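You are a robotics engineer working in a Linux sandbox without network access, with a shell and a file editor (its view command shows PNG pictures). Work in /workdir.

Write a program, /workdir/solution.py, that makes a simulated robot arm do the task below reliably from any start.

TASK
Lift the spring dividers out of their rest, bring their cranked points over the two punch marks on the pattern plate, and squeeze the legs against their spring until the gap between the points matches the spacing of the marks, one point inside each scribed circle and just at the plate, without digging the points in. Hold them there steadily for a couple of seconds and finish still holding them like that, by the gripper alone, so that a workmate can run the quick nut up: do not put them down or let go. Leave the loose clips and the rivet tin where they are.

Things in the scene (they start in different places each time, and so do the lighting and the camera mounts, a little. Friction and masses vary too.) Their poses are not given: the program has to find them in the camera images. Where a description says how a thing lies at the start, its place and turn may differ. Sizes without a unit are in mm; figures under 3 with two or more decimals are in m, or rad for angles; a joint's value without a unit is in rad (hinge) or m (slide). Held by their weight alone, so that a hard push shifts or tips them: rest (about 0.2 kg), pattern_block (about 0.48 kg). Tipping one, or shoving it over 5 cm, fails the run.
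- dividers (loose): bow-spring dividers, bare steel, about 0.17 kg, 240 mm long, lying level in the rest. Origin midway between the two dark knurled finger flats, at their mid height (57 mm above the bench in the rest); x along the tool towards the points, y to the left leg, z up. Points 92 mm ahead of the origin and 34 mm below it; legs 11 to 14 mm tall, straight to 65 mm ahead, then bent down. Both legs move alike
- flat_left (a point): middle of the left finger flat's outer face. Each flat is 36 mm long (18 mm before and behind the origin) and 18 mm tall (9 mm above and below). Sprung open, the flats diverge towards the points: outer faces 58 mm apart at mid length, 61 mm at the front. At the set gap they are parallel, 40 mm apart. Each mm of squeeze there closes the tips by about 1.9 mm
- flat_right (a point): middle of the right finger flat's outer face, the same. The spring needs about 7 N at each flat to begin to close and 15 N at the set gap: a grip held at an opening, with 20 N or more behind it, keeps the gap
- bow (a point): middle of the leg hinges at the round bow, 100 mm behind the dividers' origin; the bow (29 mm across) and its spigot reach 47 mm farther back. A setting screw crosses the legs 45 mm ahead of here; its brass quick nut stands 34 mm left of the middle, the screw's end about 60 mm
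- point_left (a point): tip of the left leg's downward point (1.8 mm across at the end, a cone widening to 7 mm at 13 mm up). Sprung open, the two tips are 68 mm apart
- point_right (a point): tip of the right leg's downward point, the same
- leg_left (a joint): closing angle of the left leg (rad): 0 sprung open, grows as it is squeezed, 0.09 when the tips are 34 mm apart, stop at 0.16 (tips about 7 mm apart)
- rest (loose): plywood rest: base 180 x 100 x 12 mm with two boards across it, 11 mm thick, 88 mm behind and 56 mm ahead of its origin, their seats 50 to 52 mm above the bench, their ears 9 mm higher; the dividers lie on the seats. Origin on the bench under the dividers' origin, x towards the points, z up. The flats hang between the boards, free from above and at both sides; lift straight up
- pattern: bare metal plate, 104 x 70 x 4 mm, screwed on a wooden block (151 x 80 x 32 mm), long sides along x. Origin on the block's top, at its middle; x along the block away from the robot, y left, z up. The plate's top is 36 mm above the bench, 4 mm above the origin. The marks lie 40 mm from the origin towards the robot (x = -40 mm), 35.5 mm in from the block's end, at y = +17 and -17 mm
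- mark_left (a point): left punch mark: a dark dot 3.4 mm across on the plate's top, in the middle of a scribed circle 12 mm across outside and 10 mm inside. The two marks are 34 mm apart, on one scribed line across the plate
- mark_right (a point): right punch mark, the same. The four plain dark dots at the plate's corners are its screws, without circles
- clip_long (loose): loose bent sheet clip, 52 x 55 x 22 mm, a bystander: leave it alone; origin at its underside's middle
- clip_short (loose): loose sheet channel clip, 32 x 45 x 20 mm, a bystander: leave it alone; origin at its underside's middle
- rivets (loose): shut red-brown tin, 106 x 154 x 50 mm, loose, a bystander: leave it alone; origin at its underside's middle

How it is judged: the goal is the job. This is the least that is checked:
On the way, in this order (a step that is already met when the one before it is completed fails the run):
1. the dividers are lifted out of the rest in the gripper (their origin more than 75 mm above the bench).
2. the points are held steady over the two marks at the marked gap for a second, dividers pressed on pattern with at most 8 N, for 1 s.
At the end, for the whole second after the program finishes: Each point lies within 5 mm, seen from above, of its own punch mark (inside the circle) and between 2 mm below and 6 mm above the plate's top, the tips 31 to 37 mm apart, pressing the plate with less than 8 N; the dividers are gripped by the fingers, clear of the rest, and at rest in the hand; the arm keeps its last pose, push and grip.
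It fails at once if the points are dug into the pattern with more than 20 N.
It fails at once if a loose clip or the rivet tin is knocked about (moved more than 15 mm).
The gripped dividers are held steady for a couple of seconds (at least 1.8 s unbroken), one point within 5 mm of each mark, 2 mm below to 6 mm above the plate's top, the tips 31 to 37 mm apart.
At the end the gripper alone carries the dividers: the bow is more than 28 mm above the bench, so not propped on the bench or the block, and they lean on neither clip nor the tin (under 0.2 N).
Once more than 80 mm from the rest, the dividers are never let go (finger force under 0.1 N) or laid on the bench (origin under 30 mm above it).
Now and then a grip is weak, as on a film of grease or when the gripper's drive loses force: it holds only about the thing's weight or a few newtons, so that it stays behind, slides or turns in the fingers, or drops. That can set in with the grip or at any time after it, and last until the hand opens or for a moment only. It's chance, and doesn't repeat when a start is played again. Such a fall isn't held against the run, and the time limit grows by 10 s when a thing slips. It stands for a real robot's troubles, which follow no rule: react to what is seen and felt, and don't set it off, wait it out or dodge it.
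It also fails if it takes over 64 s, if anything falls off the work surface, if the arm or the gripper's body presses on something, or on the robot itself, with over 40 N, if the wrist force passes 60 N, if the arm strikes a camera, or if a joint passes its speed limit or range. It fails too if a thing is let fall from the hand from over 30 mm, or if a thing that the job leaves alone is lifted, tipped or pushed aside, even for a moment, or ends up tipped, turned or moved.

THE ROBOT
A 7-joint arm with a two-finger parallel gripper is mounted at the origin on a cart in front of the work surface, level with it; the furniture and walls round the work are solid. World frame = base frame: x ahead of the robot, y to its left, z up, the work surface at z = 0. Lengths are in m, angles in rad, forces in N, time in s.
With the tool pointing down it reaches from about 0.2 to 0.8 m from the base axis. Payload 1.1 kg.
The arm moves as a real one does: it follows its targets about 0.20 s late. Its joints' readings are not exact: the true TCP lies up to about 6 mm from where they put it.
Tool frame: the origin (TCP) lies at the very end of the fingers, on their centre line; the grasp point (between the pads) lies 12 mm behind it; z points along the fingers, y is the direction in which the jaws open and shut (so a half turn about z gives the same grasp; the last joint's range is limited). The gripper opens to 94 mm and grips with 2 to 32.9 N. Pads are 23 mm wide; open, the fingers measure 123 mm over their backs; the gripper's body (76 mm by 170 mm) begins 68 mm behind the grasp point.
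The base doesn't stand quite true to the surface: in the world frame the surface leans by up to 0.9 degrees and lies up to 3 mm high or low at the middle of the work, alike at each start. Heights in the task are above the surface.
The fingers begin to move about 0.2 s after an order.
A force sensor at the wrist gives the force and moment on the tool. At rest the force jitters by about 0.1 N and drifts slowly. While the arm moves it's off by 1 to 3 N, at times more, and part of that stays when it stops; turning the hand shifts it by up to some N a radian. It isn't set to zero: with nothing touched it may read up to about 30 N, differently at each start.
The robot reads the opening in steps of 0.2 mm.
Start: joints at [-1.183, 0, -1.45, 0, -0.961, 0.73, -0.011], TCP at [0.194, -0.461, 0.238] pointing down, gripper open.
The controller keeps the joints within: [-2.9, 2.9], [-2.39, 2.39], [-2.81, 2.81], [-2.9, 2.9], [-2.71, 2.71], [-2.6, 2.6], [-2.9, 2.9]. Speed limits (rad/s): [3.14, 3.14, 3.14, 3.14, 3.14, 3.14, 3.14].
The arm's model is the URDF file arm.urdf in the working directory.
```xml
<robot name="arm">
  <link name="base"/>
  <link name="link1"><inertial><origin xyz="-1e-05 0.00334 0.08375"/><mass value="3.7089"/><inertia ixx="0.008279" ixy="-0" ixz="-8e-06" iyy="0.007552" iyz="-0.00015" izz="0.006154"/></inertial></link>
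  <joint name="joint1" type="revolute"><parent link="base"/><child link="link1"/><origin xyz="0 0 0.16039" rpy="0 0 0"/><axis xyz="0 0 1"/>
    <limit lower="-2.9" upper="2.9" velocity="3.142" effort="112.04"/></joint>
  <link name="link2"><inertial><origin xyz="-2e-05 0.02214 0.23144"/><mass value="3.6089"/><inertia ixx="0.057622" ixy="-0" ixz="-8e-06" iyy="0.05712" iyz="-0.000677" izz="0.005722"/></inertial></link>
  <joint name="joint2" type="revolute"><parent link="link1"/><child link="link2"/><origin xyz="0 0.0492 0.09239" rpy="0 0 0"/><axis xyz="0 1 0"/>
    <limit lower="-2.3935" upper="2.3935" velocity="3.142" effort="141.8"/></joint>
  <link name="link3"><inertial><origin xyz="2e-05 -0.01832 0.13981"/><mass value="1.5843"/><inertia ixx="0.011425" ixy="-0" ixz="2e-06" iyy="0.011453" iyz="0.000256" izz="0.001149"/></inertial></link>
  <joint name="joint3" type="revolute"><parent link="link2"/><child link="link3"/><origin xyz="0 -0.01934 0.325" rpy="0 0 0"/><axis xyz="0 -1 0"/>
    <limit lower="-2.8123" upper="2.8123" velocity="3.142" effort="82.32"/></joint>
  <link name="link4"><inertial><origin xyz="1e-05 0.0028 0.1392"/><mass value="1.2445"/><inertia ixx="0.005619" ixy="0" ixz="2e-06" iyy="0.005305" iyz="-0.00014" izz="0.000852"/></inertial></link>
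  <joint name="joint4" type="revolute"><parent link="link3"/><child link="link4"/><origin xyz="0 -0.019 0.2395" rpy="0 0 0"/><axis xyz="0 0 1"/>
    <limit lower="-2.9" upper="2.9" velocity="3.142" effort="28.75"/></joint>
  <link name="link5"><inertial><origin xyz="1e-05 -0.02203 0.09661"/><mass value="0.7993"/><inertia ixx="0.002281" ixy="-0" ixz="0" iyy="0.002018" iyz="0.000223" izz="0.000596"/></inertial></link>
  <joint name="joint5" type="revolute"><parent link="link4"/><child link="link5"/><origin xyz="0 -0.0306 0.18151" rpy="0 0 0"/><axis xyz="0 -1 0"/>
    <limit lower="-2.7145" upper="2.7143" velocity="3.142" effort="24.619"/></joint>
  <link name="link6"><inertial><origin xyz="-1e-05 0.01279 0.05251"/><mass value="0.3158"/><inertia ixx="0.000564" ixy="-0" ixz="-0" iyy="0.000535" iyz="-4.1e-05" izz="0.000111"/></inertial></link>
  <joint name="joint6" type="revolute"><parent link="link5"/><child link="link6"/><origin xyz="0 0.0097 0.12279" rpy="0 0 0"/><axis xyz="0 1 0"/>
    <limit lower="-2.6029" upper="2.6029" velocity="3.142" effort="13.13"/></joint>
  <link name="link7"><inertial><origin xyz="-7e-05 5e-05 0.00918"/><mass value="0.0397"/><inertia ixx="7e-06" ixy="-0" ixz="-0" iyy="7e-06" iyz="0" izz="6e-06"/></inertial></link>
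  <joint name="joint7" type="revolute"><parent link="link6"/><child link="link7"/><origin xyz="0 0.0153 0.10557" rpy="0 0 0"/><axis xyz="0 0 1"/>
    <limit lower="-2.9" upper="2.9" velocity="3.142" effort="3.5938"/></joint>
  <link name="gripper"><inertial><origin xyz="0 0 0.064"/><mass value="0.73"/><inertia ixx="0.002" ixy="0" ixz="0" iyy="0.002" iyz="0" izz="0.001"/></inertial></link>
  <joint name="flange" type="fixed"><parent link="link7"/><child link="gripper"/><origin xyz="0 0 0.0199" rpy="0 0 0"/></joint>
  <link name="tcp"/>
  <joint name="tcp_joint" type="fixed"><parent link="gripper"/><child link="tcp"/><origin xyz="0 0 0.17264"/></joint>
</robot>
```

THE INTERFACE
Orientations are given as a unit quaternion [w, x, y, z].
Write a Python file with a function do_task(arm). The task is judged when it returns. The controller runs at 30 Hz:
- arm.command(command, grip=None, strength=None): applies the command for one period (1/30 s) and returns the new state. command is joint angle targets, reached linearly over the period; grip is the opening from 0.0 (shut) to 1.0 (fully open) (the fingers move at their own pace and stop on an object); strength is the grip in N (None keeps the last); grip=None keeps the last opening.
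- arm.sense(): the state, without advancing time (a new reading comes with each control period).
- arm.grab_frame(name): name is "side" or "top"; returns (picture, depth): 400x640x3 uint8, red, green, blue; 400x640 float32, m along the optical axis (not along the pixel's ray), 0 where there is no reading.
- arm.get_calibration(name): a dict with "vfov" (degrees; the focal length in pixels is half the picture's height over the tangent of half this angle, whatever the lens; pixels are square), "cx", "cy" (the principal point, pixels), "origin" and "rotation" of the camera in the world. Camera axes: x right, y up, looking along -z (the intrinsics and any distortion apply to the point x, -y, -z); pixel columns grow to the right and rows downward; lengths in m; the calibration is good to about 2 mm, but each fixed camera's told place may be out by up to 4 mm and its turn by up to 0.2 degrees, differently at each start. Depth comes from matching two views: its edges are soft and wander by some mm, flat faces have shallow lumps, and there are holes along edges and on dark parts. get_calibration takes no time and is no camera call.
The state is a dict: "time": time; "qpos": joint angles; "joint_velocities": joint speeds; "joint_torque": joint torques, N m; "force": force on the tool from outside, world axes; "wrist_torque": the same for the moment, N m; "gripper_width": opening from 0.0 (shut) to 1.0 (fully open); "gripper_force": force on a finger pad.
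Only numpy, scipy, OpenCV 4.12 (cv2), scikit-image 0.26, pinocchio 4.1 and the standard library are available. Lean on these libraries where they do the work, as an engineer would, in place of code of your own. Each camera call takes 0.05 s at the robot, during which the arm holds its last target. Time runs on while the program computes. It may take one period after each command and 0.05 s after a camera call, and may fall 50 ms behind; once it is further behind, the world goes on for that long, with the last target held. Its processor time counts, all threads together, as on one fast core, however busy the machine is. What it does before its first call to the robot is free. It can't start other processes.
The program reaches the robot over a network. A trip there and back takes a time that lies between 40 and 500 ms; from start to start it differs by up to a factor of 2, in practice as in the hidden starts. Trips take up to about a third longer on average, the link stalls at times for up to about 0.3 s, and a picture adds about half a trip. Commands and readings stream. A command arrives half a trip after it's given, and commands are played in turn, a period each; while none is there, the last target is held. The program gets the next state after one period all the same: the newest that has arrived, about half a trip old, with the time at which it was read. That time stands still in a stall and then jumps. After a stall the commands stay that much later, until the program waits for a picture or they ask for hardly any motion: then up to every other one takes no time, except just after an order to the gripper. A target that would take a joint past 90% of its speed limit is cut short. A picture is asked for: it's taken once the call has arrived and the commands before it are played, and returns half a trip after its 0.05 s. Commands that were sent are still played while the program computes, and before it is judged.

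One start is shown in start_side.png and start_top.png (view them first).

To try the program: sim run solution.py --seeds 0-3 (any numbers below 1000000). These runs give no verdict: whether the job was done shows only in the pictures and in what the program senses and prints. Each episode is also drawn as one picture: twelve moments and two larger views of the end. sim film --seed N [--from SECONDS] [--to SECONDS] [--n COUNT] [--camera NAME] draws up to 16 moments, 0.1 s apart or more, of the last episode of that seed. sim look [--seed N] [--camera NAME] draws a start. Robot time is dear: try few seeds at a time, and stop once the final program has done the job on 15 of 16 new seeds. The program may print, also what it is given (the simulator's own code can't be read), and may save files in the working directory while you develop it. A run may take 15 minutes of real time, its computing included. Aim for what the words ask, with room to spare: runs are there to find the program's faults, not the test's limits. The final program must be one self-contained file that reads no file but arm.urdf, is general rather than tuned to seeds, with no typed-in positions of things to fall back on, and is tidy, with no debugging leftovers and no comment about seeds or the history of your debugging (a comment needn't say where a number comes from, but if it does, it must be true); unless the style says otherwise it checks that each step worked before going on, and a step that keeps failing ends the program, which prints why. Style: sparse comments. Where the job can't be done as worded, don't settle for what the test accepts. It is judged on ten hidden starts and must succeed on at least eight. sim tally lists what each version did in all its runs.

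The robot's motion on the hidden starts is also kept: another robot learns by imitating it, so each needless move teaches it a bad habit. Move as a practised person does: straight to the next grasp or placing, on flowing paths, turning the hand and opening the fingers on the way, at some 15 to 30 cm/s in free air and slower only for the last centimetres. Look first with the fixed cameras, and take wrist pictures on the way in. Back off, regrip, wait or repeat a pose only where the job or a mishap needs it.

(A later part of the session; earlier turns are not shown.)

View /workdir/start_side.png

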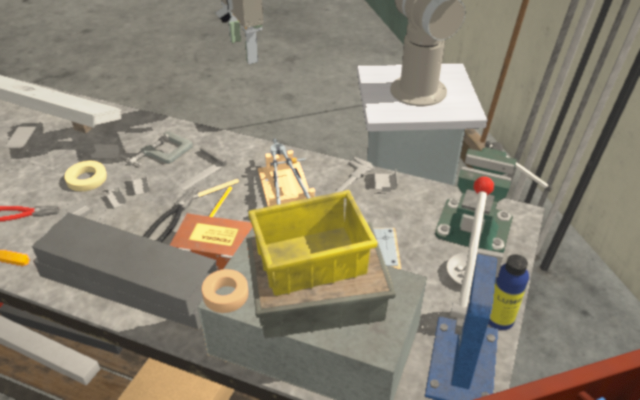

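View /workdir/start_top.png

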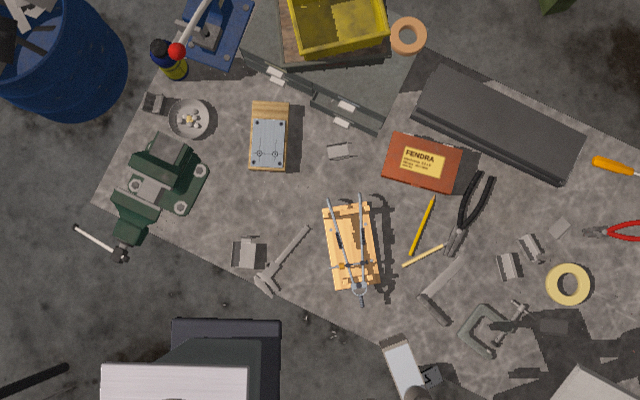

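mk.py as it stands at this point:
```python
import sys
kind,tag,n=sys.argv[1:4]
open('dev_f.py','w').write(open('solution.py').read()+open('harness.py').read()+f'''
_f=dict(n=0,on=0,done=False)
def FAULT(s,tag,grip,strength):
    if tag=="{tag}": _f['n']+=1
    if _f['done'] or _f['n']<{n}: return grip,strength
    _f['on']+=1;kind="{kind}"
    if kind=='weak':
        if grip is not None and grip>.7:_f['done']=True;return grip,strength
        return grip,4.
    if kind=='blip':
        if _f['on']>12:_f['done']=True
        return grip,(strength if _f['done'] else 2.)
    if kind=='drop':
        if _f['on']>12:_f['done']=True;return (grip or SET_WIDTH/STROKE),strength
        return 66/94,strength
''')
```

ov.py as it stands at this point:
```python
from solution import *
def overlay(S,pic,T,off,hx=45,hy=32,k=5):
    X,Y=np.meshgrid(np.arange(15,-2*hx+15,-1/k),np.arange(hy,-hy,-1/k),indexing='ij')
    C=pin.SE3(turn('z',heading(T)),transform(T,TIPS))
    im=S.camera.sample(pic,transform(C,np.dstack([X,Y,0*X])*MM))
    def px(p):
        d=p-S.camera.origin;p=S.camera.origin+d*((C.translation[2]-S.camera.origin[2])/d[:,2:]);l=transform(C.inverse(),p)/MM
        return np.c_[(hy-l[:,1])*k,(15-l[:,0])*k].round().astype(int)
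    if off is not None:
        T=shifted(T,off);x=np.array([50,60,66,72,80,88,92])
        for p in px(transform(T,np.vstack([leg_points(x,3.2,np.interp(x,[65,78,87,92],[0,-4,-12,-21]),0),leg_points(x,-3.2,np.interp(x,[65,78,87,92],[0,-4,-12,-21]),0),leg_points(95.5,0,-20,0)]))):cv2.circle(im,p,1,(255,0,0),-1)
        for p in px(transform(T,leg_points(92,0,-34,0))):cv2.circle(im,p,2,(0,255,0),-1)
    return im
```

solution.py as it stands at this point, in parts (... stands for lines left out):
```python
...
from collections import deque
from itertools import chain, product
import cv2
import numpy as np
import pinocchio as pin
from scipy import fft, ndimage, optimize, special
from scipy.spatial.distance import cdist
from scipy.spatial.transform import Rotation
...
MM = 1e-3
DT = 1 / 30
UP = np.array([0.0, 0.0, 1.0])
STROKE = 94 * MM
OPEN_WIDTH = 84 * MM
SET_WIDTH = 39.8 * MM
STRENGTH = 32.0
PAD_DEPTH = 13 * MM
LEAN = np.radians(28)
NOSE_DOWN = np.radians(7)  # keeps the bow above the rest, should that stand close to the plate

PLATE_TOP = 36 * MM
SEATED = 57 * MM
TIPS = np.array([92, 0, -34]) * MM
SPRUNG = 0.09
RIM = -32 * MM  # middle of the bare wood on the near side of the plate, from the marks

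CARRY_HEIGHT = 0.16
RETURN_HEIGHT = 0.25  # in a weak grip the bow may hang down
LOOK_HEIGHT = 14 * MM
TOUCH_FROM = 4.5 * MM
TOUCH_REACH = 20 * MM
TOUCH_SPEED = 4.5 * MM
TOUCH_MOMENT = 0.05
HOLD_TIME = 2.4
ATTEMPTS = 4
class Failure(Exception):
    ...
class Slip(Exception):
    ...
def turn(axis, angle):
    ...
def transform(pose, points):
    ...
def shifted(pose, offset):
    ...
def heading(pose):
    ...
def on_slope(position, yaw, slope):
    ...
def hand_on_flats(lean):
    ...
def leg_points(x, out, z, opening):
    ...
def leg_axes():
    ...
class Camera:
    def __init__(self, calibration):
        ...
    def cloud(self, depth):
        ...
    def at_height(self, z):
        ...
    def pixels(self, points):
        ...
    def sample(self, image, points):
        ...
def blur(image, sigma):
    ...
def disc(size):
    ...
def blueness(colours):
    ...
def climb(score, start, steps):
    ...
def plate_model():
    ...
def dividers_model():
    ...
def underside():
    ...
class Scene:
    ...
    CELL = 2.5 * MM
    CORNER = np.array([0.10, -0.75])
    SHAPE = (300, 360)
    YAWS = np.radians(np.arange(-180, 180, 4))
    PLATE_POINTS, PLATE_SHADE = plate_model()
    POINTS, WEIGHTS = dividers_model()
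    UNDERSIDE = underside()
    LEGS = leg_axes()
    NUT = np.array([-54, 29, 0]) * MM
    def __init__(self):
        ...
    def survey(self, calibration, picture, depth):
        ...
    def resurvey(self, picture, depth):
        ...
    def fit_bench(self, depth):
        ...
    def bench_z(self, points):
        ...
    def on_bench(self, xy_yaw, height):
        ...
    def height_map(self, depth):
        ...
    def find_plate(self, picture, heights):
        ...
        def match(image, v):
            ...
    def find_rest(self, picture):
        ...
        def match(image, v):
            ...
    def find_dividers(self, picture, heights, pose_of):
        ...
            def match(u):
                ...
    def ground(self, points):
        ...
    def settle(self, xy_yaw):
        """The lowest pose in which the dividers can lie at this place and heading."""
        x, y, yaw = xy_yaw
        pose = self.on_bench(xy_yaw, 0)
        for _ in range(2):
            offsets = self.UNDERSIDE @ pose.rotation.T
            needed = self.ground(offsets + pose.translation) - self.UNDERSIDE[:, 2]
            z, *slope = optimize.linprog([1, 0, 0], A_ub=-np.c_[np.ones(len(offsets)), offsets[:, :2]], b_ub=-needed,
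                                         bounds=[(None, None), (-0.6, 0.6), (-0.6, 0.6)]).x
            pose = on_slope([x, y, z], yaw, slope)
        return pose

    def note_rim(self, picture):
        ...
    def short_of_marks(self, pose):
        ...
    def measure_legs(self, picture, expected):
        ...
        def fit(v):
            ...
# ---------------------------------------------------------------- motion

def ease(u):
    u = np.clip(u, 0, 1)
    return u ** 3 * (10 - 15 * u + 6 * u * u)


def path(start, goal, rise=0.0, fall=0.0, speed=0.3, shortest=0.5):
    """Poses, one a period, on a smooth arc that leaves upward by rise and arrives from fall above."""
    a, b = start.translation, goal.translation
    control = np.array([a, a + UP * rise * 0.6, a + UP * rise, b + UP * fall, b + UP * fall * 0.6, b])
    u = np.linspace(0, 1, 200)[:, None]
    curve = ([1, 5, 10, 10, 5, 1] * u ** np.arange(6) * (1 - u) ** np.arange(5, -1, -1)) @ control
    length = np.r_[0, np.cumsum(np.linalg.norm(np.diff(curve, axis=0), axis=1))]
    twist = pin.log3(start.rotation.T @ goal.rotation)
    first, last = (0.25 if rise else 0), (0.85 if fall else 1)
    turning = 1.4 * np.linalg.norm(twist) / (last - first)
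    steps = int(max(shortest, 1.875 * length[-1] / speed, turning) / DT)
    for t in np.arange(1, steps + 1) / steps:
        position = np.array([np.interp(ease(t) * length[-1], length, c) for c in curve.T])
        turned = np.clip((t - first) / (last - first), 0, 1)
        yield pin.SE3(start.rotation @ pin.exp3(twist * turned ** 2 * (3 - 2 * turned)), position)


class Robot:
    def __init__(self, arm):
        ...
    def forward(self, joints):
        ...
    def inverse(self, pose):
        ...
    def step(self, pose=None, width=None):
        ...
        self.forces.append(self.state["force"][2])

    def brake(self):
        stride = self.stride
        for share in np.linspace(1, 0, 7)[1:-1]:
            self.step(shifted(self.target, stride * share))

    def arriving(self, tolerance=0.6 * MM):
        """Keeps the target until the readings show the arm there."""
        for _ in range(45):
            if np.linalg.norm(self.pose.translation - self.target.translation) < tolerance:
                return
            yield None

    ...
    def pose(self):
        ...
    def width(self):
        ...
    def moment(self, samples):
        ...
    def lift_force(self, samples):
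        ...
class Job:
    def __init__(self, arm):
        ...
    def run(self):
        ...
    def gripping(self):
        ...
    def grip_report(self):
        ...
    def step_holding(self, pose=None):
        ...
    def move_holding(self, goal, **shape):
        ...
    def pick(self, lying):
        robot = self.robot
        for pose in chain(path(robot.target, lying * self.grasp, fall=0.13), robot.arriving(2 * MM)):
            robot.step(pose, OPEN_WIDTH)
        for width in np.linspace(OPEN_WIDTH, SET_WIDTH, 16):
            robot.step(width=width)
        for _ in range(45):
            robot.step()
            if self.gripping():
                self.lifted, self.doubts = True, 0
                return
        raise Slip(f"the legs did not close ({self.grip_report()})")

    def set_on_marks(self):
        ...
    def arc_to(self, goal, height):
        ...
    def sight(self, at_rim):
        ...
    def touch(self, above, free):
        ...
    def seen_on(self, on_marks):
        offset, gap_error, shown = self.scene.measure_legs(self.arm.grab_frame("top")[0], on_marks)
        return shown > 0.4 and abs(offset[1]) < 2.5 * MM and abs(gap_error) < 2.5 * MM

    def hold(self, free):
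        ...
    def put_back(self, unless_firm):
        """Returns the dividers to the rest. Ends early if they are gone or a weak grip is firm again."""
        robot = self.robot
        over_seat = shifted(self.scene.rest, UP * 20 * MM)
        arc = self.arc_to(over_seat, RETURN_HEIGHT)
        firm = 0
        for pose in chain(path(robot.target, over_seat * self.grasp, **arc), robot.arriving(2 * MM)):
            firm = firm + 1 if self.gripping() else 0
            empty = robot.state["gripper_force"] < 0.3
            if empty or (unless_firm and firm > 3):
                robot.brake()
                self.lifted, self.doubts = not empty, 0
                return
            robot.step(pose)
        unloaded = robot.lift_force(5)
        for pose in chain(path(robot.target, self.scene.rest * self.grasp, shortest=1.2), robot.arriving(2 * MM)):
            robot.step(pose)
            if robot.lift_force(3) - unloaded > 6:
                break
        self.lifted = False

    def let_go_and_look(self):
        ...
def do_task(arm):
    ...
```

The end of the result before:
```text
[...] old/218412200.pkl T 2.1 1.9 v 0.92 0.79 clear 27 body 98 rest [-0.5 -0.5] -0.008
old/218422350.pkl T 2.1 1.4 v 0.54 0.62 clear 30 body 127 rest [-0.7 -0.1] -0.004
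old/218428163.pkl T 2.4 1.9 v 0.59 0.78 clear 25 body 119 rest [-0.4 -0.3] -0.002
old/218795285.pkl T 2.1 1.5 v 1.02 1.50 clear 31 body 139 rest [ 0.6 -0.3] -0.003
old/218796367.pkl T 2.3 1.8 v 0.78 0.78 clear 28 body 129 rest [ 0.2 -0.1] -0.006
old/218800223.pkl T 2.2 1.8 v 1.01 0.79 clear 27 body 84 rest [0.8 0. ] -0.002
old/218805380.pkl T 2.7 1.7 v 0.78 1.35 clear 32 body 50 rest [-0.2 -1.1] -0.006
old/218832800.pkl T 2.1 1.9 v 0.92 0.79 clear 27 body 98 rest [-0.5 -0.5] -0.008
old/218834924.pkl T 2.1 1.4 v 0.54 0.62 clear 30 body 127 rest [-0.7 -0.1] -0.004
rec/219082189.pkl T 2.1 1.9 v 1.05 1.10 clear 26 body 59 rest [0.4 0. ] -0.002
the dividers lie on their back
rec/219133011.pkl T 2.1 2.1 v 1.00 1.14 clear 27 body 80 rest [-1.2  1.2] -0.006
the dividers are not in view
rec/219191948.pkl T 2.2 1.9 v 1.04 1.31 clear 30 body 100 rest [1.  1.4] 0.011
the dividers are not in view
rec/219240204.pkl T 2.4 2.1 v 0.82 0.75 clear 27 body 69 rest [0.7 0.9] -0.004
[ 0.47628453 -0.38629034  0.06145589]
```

```bash
cd /workdir; cat > t9.py <<'E'
from solution import *
import pickle,glob
S=Scene();G=hand_on_flats(LEAN);pl=[]
for fn in sorted(glob.glob('old/*.pkl')+glob.glob('rec/*.pkl')):
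    D=pickle.load(open(fn,'rb'));S.survey(D['cal'],*D['pics'][0][1]);pl.append(np.r_[S.plate.translation[:2],heading(S.plate)])
pl=np.unique(np.round(pl,3),axis=0);print(pl)
d=D['pics'][0][1][1];P=S.camera.cloud(d)[(d>0)&(S.heights>.07)]
for v in product((.5,.55,.6),(-.13,-.11),(-.3,0,.2)):
    p=S.on_bench(v,.036);rot=p.rotation@turn('y',NOSE_DOWN);T=pin.SE3(rot,p.translation-rot@TIPS)
    L=transform((T*G).inverse(),P);c=np.linalg.norm(np.maximum(np.c_[abs(L[:,0])-.038,abs(L[:,1])-.085,abs(L[:,2]+.127)-.047],0),axis=1);print(v,round(c.min()*1e3),P[c.argmin()].round(3))
E
python3 t9.py; mv rec/* old/;  i=30; for a in "weak set_on_marks 25" "weak hold 20"; do python3 mk.py $a; echo "== $a"; sim run dev_f.py --seeds $i; i=$((i+5)); done; python3 show.py 2
```

```text
[[ 0.489 -0.187 -0.138]
 [ 0.498 -0.146  0.093]
 [ 0.505 -0.168 -0.113]
 [ 0.506 -0.122 -0.253]
 [ 0.509 -0.177 -0.174]
 [ 0.51  -0.106 -0.225]
 [ 0.511 -0.144 -0.138]
 [ 0.517 -0.213 -0.102]
 [ 0.525 -0.14  -0.046]
 [ 0.531 -0.133  0.025]
 [ 0.548 -0.251 -0.247]
 [ 0.561 -0.25   0.176]
 [ 0.574 -0.215  0.052]
 [ 0.594 -0.162  0.133]
 [ 0.599 -0.157 -0.065]
 [ 0.625 -0.147  0.024]]
(0.5, -0.13, -0.3) 47 [0.466 0.017 0.149]
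(0.5, -0.13, 0) 76 [0.466 0.017 0.149]
(0.5, -0.13, 0.2) 98 [0.466 0.017 0.149]
(0.5, -0.11, -0.3) 29 [0.466 0.017 0.149]
(0.5, -0.11, 0) 60 [0.466 0.017 0.149]
(0.5, -0.11, 0.2) 82 [0.461 0.021 0.144]
(0.55, -0.13, -0.3) 29 [0.47  0.014 0.138]
(0.55, -0.13, 0) 61 [0.472 0.016 0.148]
(0.55, -0.13, 0.2) 79 [0.472 0.016 0.148]
(0.55, -0.11, -0.3) 11 [0.468 0.016 0.141]
(0.55, -0.11, 0) 42 [0.472 0.016 0.148]
(0.55, -0.11, 0.2) 60 [0.472 0.016 0.148]
(0.6, -0.13, -0.3) 8 [ 0.528 -0.011  0.146]
(0.6, -0.13, 0) 37 [ 0.534 -0.015  0.141]
(0.6, -0.13, 0.2) 56 [ 0.534 -0.017  0.138]
(0.6, -0.11, -0.3) 3 [ 0.524 -0.001  0.146]
(0.6, -0.11, 0) 20 [ 0.528 -0.011  0.146]
(0.6, -0.11, 0.2) 39 [ 0.528 -0.011  0.146]
== weak set_on_marks 25
seed 30: ran (52.87 s, 0.56 s of it while the program computed)
  peaks (forces smoothed over 0.04 s; joint_speed as a share of its limit): {'wrist_N': 36.38, 'joint_speed': 0.21}
  printed:
    dividers [ 0.458 -0.379  0.053] rpy [-0.    0.   -0.48]
    5.4 s: the grip gave way (60.2 mm, 4.0 N)
    dividers [ 0.453 -0.393  0.055] rpy [-0.    0.31 -0.52]
    legs [ 4.6 -8.3] gap err 0.5 shown 0.93
    legs [1.3 0.2] gap err 0.4 shown 0.84
    25.8 s: the points were not felt on the plate
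    dividers [ 0.403 -0.375  0.053] rpy [-0.    0.   -0.62]
    legs [-7.  5.] gap err 0.1 shown 0.27
    legs [-2.2 -8.6] gap err -0.1 shown 0.83
    legs [1.2 2.6] gap err -0.5 shown 0.92
    legs [-0. -7.] gap err 0.5 shown 0.89
    legs [1.7 0.9] gap err -0.3 shown 0.93
    holding the points on the marks (40.1 mm, 14.8 N)
    end 51.0
    rec/219587664.pkl
seed 30 drawn, picture: /workdir/pics/film_31_30.png
1 run
== weak hold 20
seed 35: ran (31.6 s, 0.27 s of it while the program computed)
  peaks (forces smoothed over 0.04 s; joint_speed as a share of its limit): {'wrist_N': 8.18, 'joint_speed': 0.32}
  printed:
    dividers [ 0.435 -0.419  0.056] rpy [0.   0.   0.24]
    legs [-1.4 -4.1] gap err 0.6 shown 0.81
    legs [0.6 0.7] gap err -0.2 shown 0.85
    10.5 s: the grip gave way (59.8 mm, 3.8 N)
    dividers [ 0.439 -0.424  0.056] rpy [0.   0.   0.24]
    legs [-2.6 -6.3] gap err 0.2 shown 0.70
    legs [2.5 1.8] gap err -0.6 shown 0.86
    holding the points on the marks (40.1 mm, 15.3 N)
    end 29.7833
    rec/219666355.pkl
seed 35 drawn, picture: /workdir/pics/film_32_35.png
1 run
cross-check [-2.  -0.5] rec/219587664.pkl drop to contact mm 17.9 hold moment 0.227 dFz 1.23 q [-0.51 -0.04 -1.93  0.21 -0.72  0.22 -0.61]
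cross-check [1.  1.5] rec/219666355.pkl drop to contact mm 17.3 hold moment 0.249 dFz 1.67 q [-0.75 -0.01 -1.89  0.33 -0.78  0.28 -1.06]
```

```bash
cd /workdir; sim film --seed 30 --from 7.5 --to 12 --n 16 --camera side; python3 - <<'E'
import pickle,glob,cv2,numpy as np
D=pickle.load(open('rec/219587664.pkl','rb'));print([round(t,1) for t,_ in D['pics']])
cv2.imwrite('pics/t.png',np.hstack([cv2.resize(D['pics'][k][1][0][130:330,230:430],None,fx=3,fy=3,interpolation=cv2.INTER_CUBIC) for k in (0,1,4)])[...,::-1])
F=np.array([s['force'] for s in D['log']]);F-=F[0];n=np.linalg.norm(F,axis=1)
for i in np.where(n>9)[0][::3]:print(round(D['log'][i]['time'],2),D['log'][i]['tag'],F[i].round(1))
E
```

View /workdir/pics/t.png

View /workdir/pics/part_2_30.png

```text
picture: /workdir/pics/part_2_30.png
[0.2, 11.7, 19.1, 20.3, 32.5, 38.5, 40.2, 43.5, 45.0, 48.6]
5.3 set_on_marks [ 0.5 -3.2 -8.8]
8.77 let_go_and_look [-3.9  2.7 13.8]
8.86 let_go_and_look [-4.3  2.7 17.7]
8.96 let_go_and_look [-0.2  3.7 17.3]
9.06 let_go_and_look [-1.8  4.1 17.1]
14.07 pick [-6.8  5.5 31.4]
14.18 pick [-5.6  5.6 31.3]
14.27 pick [-5.6  6.3 33.9]
14.37 pick [-6.   6.3 34.6]
14.47 pick [-6.   6.2 34.8]
14.57 pick [-6.2  6.4 35. ]
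14.67 pick [-6.1  6.3 35. ]
14.77 pick [-6.2  6.5 34.8]
14.88 pick [-6.3  6.5 35. ]
14.97 pick [-6.2  6.3 35. ]
15.07 pick [-6.1  6.4 35.2]
15.17 pick [-6.3  6.1 35. ]
15.27 pick [-6.   6.3 35. ]
15.38 pick [-6.2  6.3 35. ]
15.47 pick [-6.3  6.5 35. ]
15.57 pick [-6.2  6.2 34.8]
15.67 pick [-6.3  6.1 34.9]
15.77 pick [-6.2  6.5 35. ]
15.88 pick [-6.   6.4 34.9]
15.97 pick [-9.   2.6 34.8]
16.07 pick [-7.4  0.6 33.9]
16.18 pick [-7.1 -1.1 34.8]
16.27 pick [-7.4 -5.3 28.8]
16.37 pick [-5.  -6.8 28.9]
16.47 pick [-3.4 -6.  27.7]
16.57 set_on_marks [-3.2 -6.5 27.7]
16.68 set_on_marks [-3.6 -7.3 28. ]
16.77 set_on_marks [-3.7 -7.5 27.9]
16.87 set_on_marks [-3.9 -7.6 27.8]
16.98 set_on_marks [-3.7 -7.6 27.8]
17.07 set_on_marks [-0.4 -7.1 25. ]
29.64 let_go_and_look [-0.9  1.5  9.3]
29.73 let_go_and_look [-1.5  3.7 14.6]
29.83 let_go_and_look [-2.   4.6 17.7]
29.93 let_go_and_look [-0.6  3.7 15.4]
30.03 let_go_and_look [ 0.9  2.9 10.5]
```

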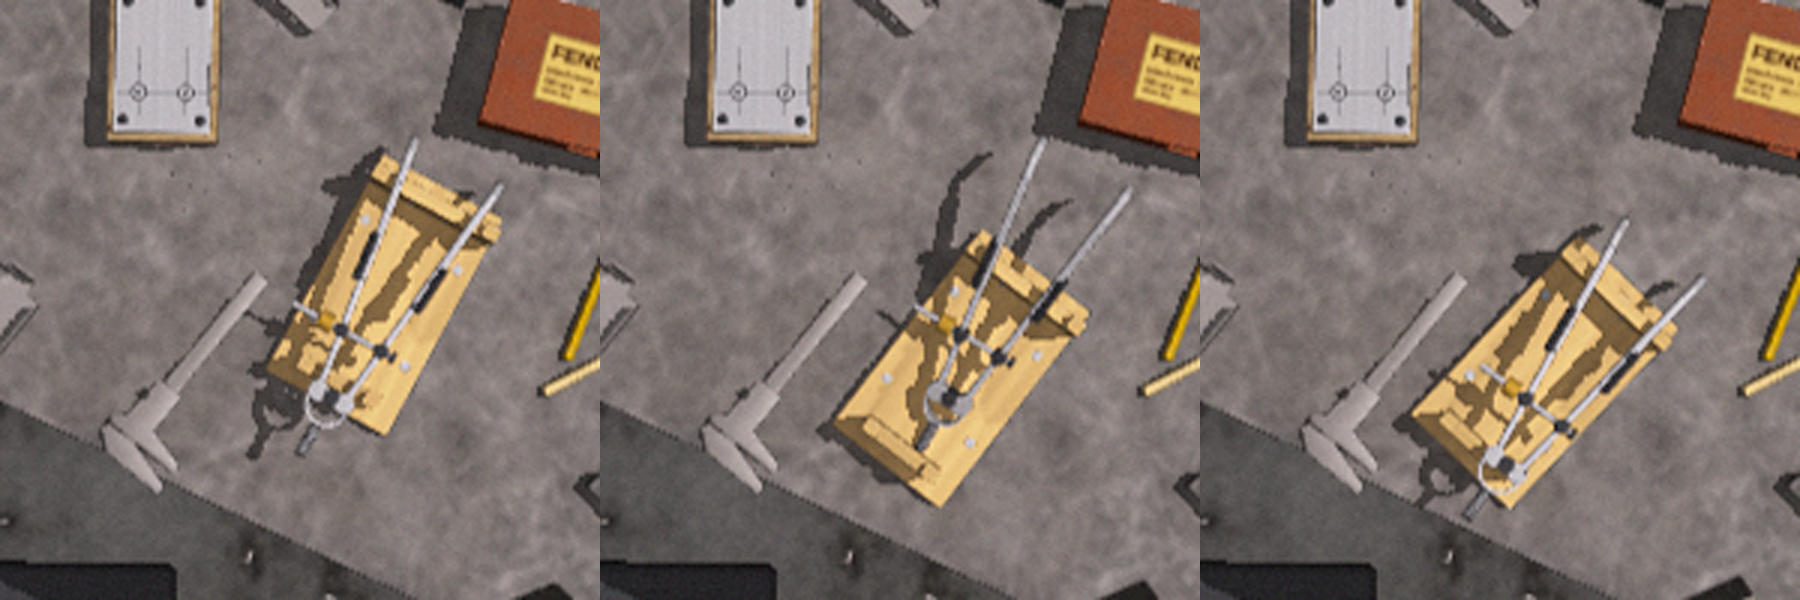

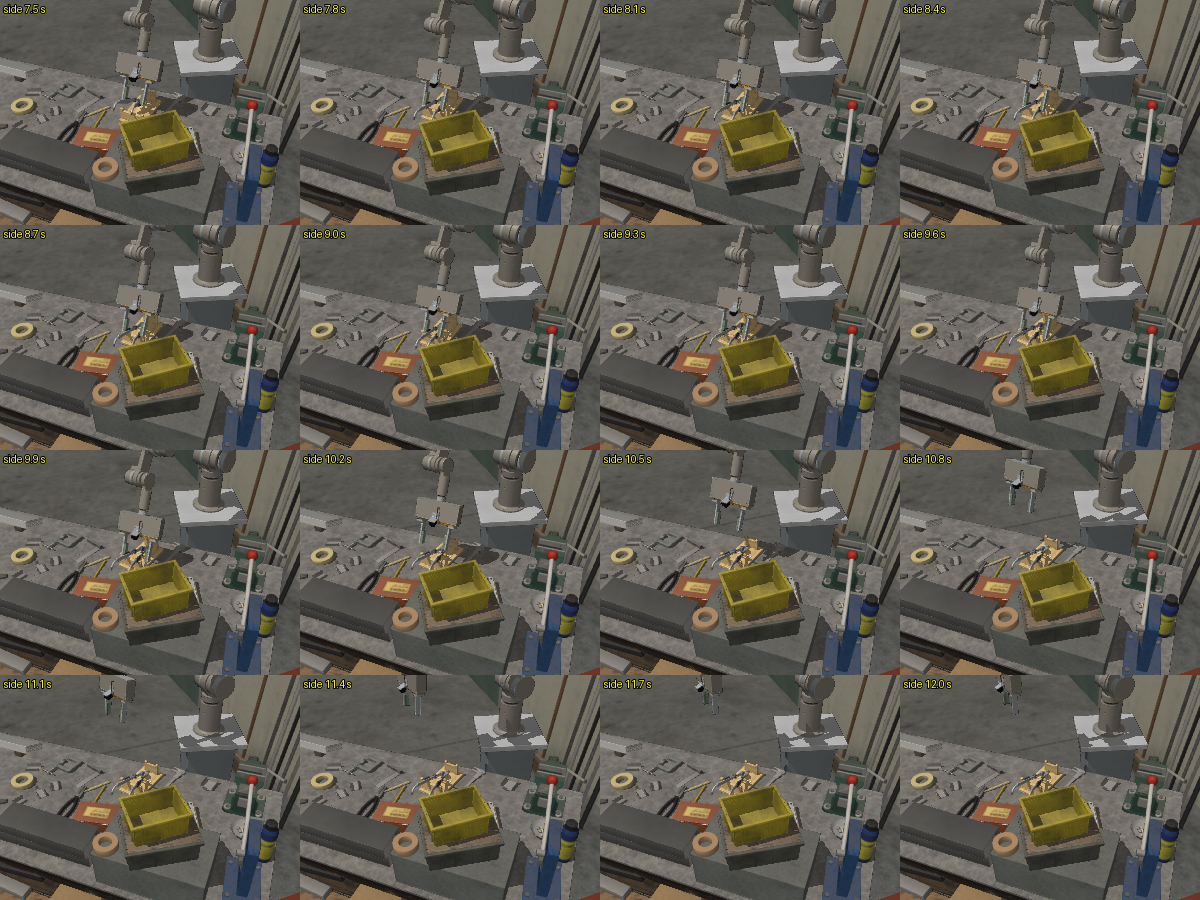

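```bash
cd /workdir; python3 - <<'E'
from ov import *
import pickle,glob
S=Scene();r=[]
for f in sorted(glob.glob('rec/*.pkl')):
    D=pickle.load(open(f,'rb'));S.survey(D['cal'],*D['pics'][0][1])
    r.append(np.hstack([overlay(S,p,pin.SE3(T),S.plate.rotation[:,:2]@(o[0]*[abs((T[:3,3]+T[:3,:3]@TIPS-S.plate.translation)[0])>.01,1]),hx=35,k=7) for p,T,o in D['legs'][-4:]]))
cv2.imwrite('pics/t.png',np.vstack(r)[...,::-1])
E
```

View /workdir/pics/t.png

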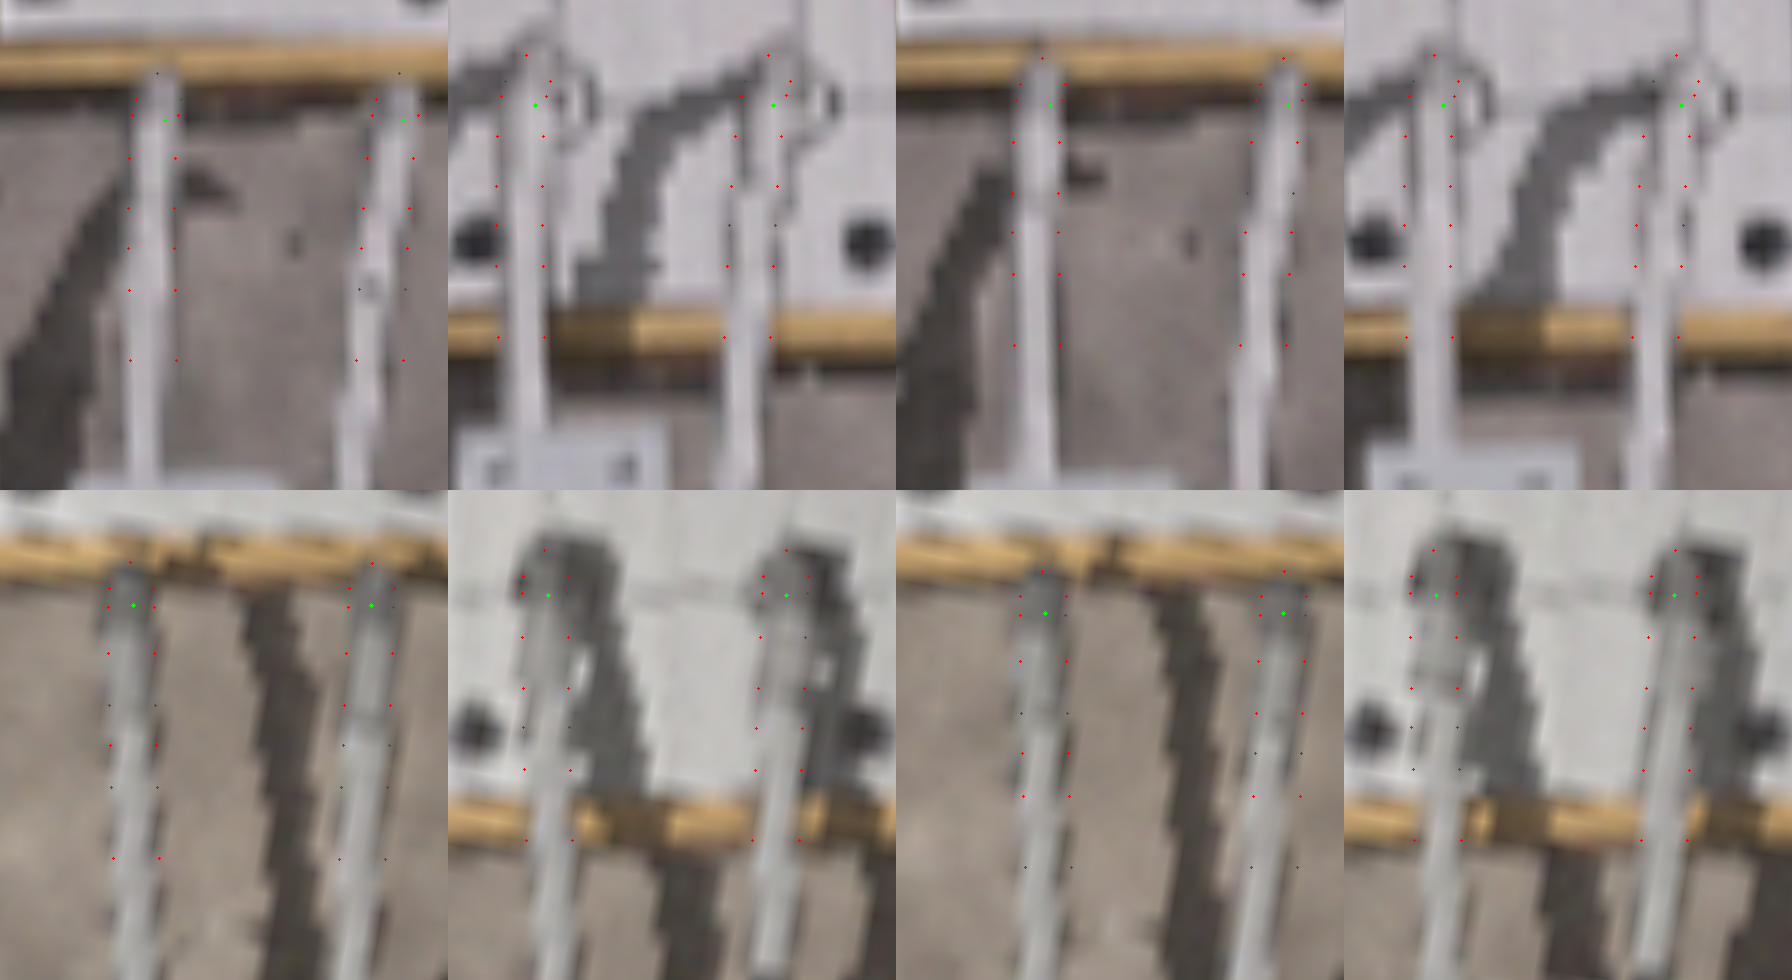

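```bash
cd /workdir; python3 - <<'E'
s=open('solution.py').read()
def rep(a,b):
    global s
    assert s.count(a)==1,a
    s=s.replace(a,b)
rep('''def path(start, goal, rise=0.0, fall=0.0, speed=0.3, shortest=0.5):
    """Poses, one a period, on a smooth arc that leaves upward by rise and arrives from fall above."""''','''def path(start, goal, rise=0.0, fall=0.0, slant=UP, shortest=0.5):
    """Poses, one a period, on a smooth arc that leaves upward by rise and comes down the slant by fall."""''')
rep("b + UP * fall, b + UP * fall * 0.6","b + slant * fall, b + slant * fall * 0.6")
rep("length[-1] / speed","length[-1] / TOP_SPEED")
rep("CARRY_HEIGHT = 0.16\nRETURN_HEIGHT = 0.25  # in a weak grip the bow may hang down\n","TOP_SPEED = 0.3\nCARRY_HEIGHT = 0.16\nRETURN_HEIGHT = 0.24\n")
rep('''        firm = 0
        for pose in chain(path(robot.target, over_seat * self.grasp, **arc), robot''','''        # In a weak grip the bow hangs down; coming in from behind, it rides up over the rear board.
        slant = UP - 0.7 * over_seat.rotation[:, 0]
        firm = 0
        for pose in chain(path(robot.target, over_seat * self.grasp, slant=slant, **arc), robot''')
rep('''            robot.step(pose, OPEN_WIDTH)
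        for width in np.linspace(OPEN''','''            robot.step(pose, OPEN_WIDTH)
            if robot.lift_force(3) - robot.lift_force(30) > 10:
                robot.ease_off()
                break
        for width in np.linspace(OPEN''')
rep('''            if robot.lift_force(3) - unloaded > 6:
                break''','''            if robot.lift_force(3) - unloaded > 6:
                robot.ease_off()
                break''')
rep('''    def arriving(''','''    def ease_off(self):
        """Withdraws the target to just above where the hand was stopped."""
        for pose in path(self.target, shifted(self.pose, UP * 2 * MM), shortest=0.2):
            self.step(pose)

    def arriving(''')
rep('''            z, *slope = optimize.linprog([1, 0, 0], A_ub=-np.c_[np.ones(len(offsets)), offsets[:, :2]], b_ub=-needed,
                                         bounds=[(None, None), (-0.6, 0.6), (-0.6, 0.6)]).x''','''            heights = np.c_[np.ones(len(offsets)), offsets[:, :2]]
            balance = np.r_[1, -8 * MM * pose.rotation[:2, 0]]
            z, *slope = optimize.linprog(balance, A_ub=-heights, b_ub=-needed,
                                         bounds=[(None, None), (-0.6, 0.6), (-0.6, 0.6)]).x''')
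rep("abs(offset[1]) < 2.5 * MM","abs(offset[1]) < 3 * MM")
open('solution.py','w').write(s)
E
sed -i "s/else 2\.)/else 5.)/" mk.py; mv rec/* old/; for a in "weak set_on_marks 25 30" "blip set_on_marks 30 36" "weak set_on_marks 30 37"; do python3 mk.py $a; echo "== $a"; sim run dev_f.py --seeds ${a##* }; done; python3 show.py 3
```

```text
== weak set_on_marks 25 30
seed 30: ran (26.27 s, 0.33 s of it while the program computed)
  peaks (forces smoothed over 0.04 s; joint_speed as a share of its limit): {'wrist_N': 7.62, 'joint_speed': 0.2}
  printed:
    dividers [ 0.458 -0.379  0.053] rpy [-0.    0.   -0.48]
    5.2 s: the grip gave way (60.2 mm, 4.0 N)
    dividers [ 0.457 -0.386  0.053] rpy [-0.    0.   -0.46]
    legs [-3.2 -4.9] gap err 0.8 shown 0.81
    legs [ 1.3 -0.2] gap err -0.5 shown 0.91
    holding the points on the marks (40.1 mm, 14.4 N)
    end 24.4
    rec/219812509.pkl
seed 30 drawn, picture: /workdir/pics/film_33_30.png
1 run
== blip set_on_marks 30 36
seed 36: ran (35.74 s, 0.35 s of it while the program computed)
  peaks (forces smoothed over 0.04 s; joint_speed as a share of its limit): {'wrist_N': 22.72, 'joint_speed': 0.3}
  printed:
    dividers [ 0.455 -0.378  0.062] rpy [0.   0.01 0.04]
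    5.0 s: the grip gave way (59.5 mm, 5.0 N)
    legs [ 4.3 -0.4] gap err 2.4 shown 0.95
    legs [ 4.7 -0.2] gap err 2.0 shown 0.94
    legs [ 1.6 -0.3] gap err 2.2 shown 0.91
    14.8 s: the points were not felt on the plate
    dividers [ 0.46  -0.385  0.062] rpy [0.   0.01 0.05]
    legs [-1.6 -6.6] gap err 0.1 shown 0.86
    legs [0.4 0.5] gap err -0.7 shown 0.96
    holding the points on the marks (40.1 mm, 15.3 N)
    end 34.0417
    rec/219875057.pkl
seed 36 drawn, picture: /workdir/pics/film_34_36.png
1 run
== weak set_on_marks 30 37
seed 37: ran (24.67 s, 0.42 s of it while the program computed)
  peaks (forces smoothed over 0.04 s; joint_speed as a share of its limit): {'wrist_N': 7.93, 'joint_speed': 0.28}
  printed:
    dividers [ 0.411 -0.369  0.059] rpy [ 0.    0.   -0.17]
    4.9 s: the grip gave way (60.3 mm, 4.0 N)
    dividers [ 0.415 -0.372  0.059] rpy [ 0.    0.   -0.17]
    legs [-2.6 -1.7] gap err 0.4 shown 0.84
    legs [1.3 0.1] gap err -0.2 shown 0.93
    holding the points on the marks (40.1 mm, 14.3 N)
    end 22.9583
    rec/219922756.pkl
seed 37 drawn, picture: /workdir/pics/film_35_37.png
1 run
cross-check [-3.  -0.7] rec/219812509.pkl drop to contact mm 17.0 hold moment 0.325 dFz 2.40 q [-0.52 -0.04 -1.93  0.22 -0.73  0.22 -0.61]
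cross-check [2.  0.5] rec/219875057.pkl drop to contact mm 17.1 hold moment 0.228 dFz 1.68 q [-0.49 -0.22 -2.06  0.17 -0.81  0.16 -0.47]
cross-check [1.  0.3] rec/219922756.pkl drop to contact mm 16.9 hold moment 0.281 dFz 1.80 q [-0.66 -0.31 -2.14  0.27 -0.86  0.19 -0.81]
```

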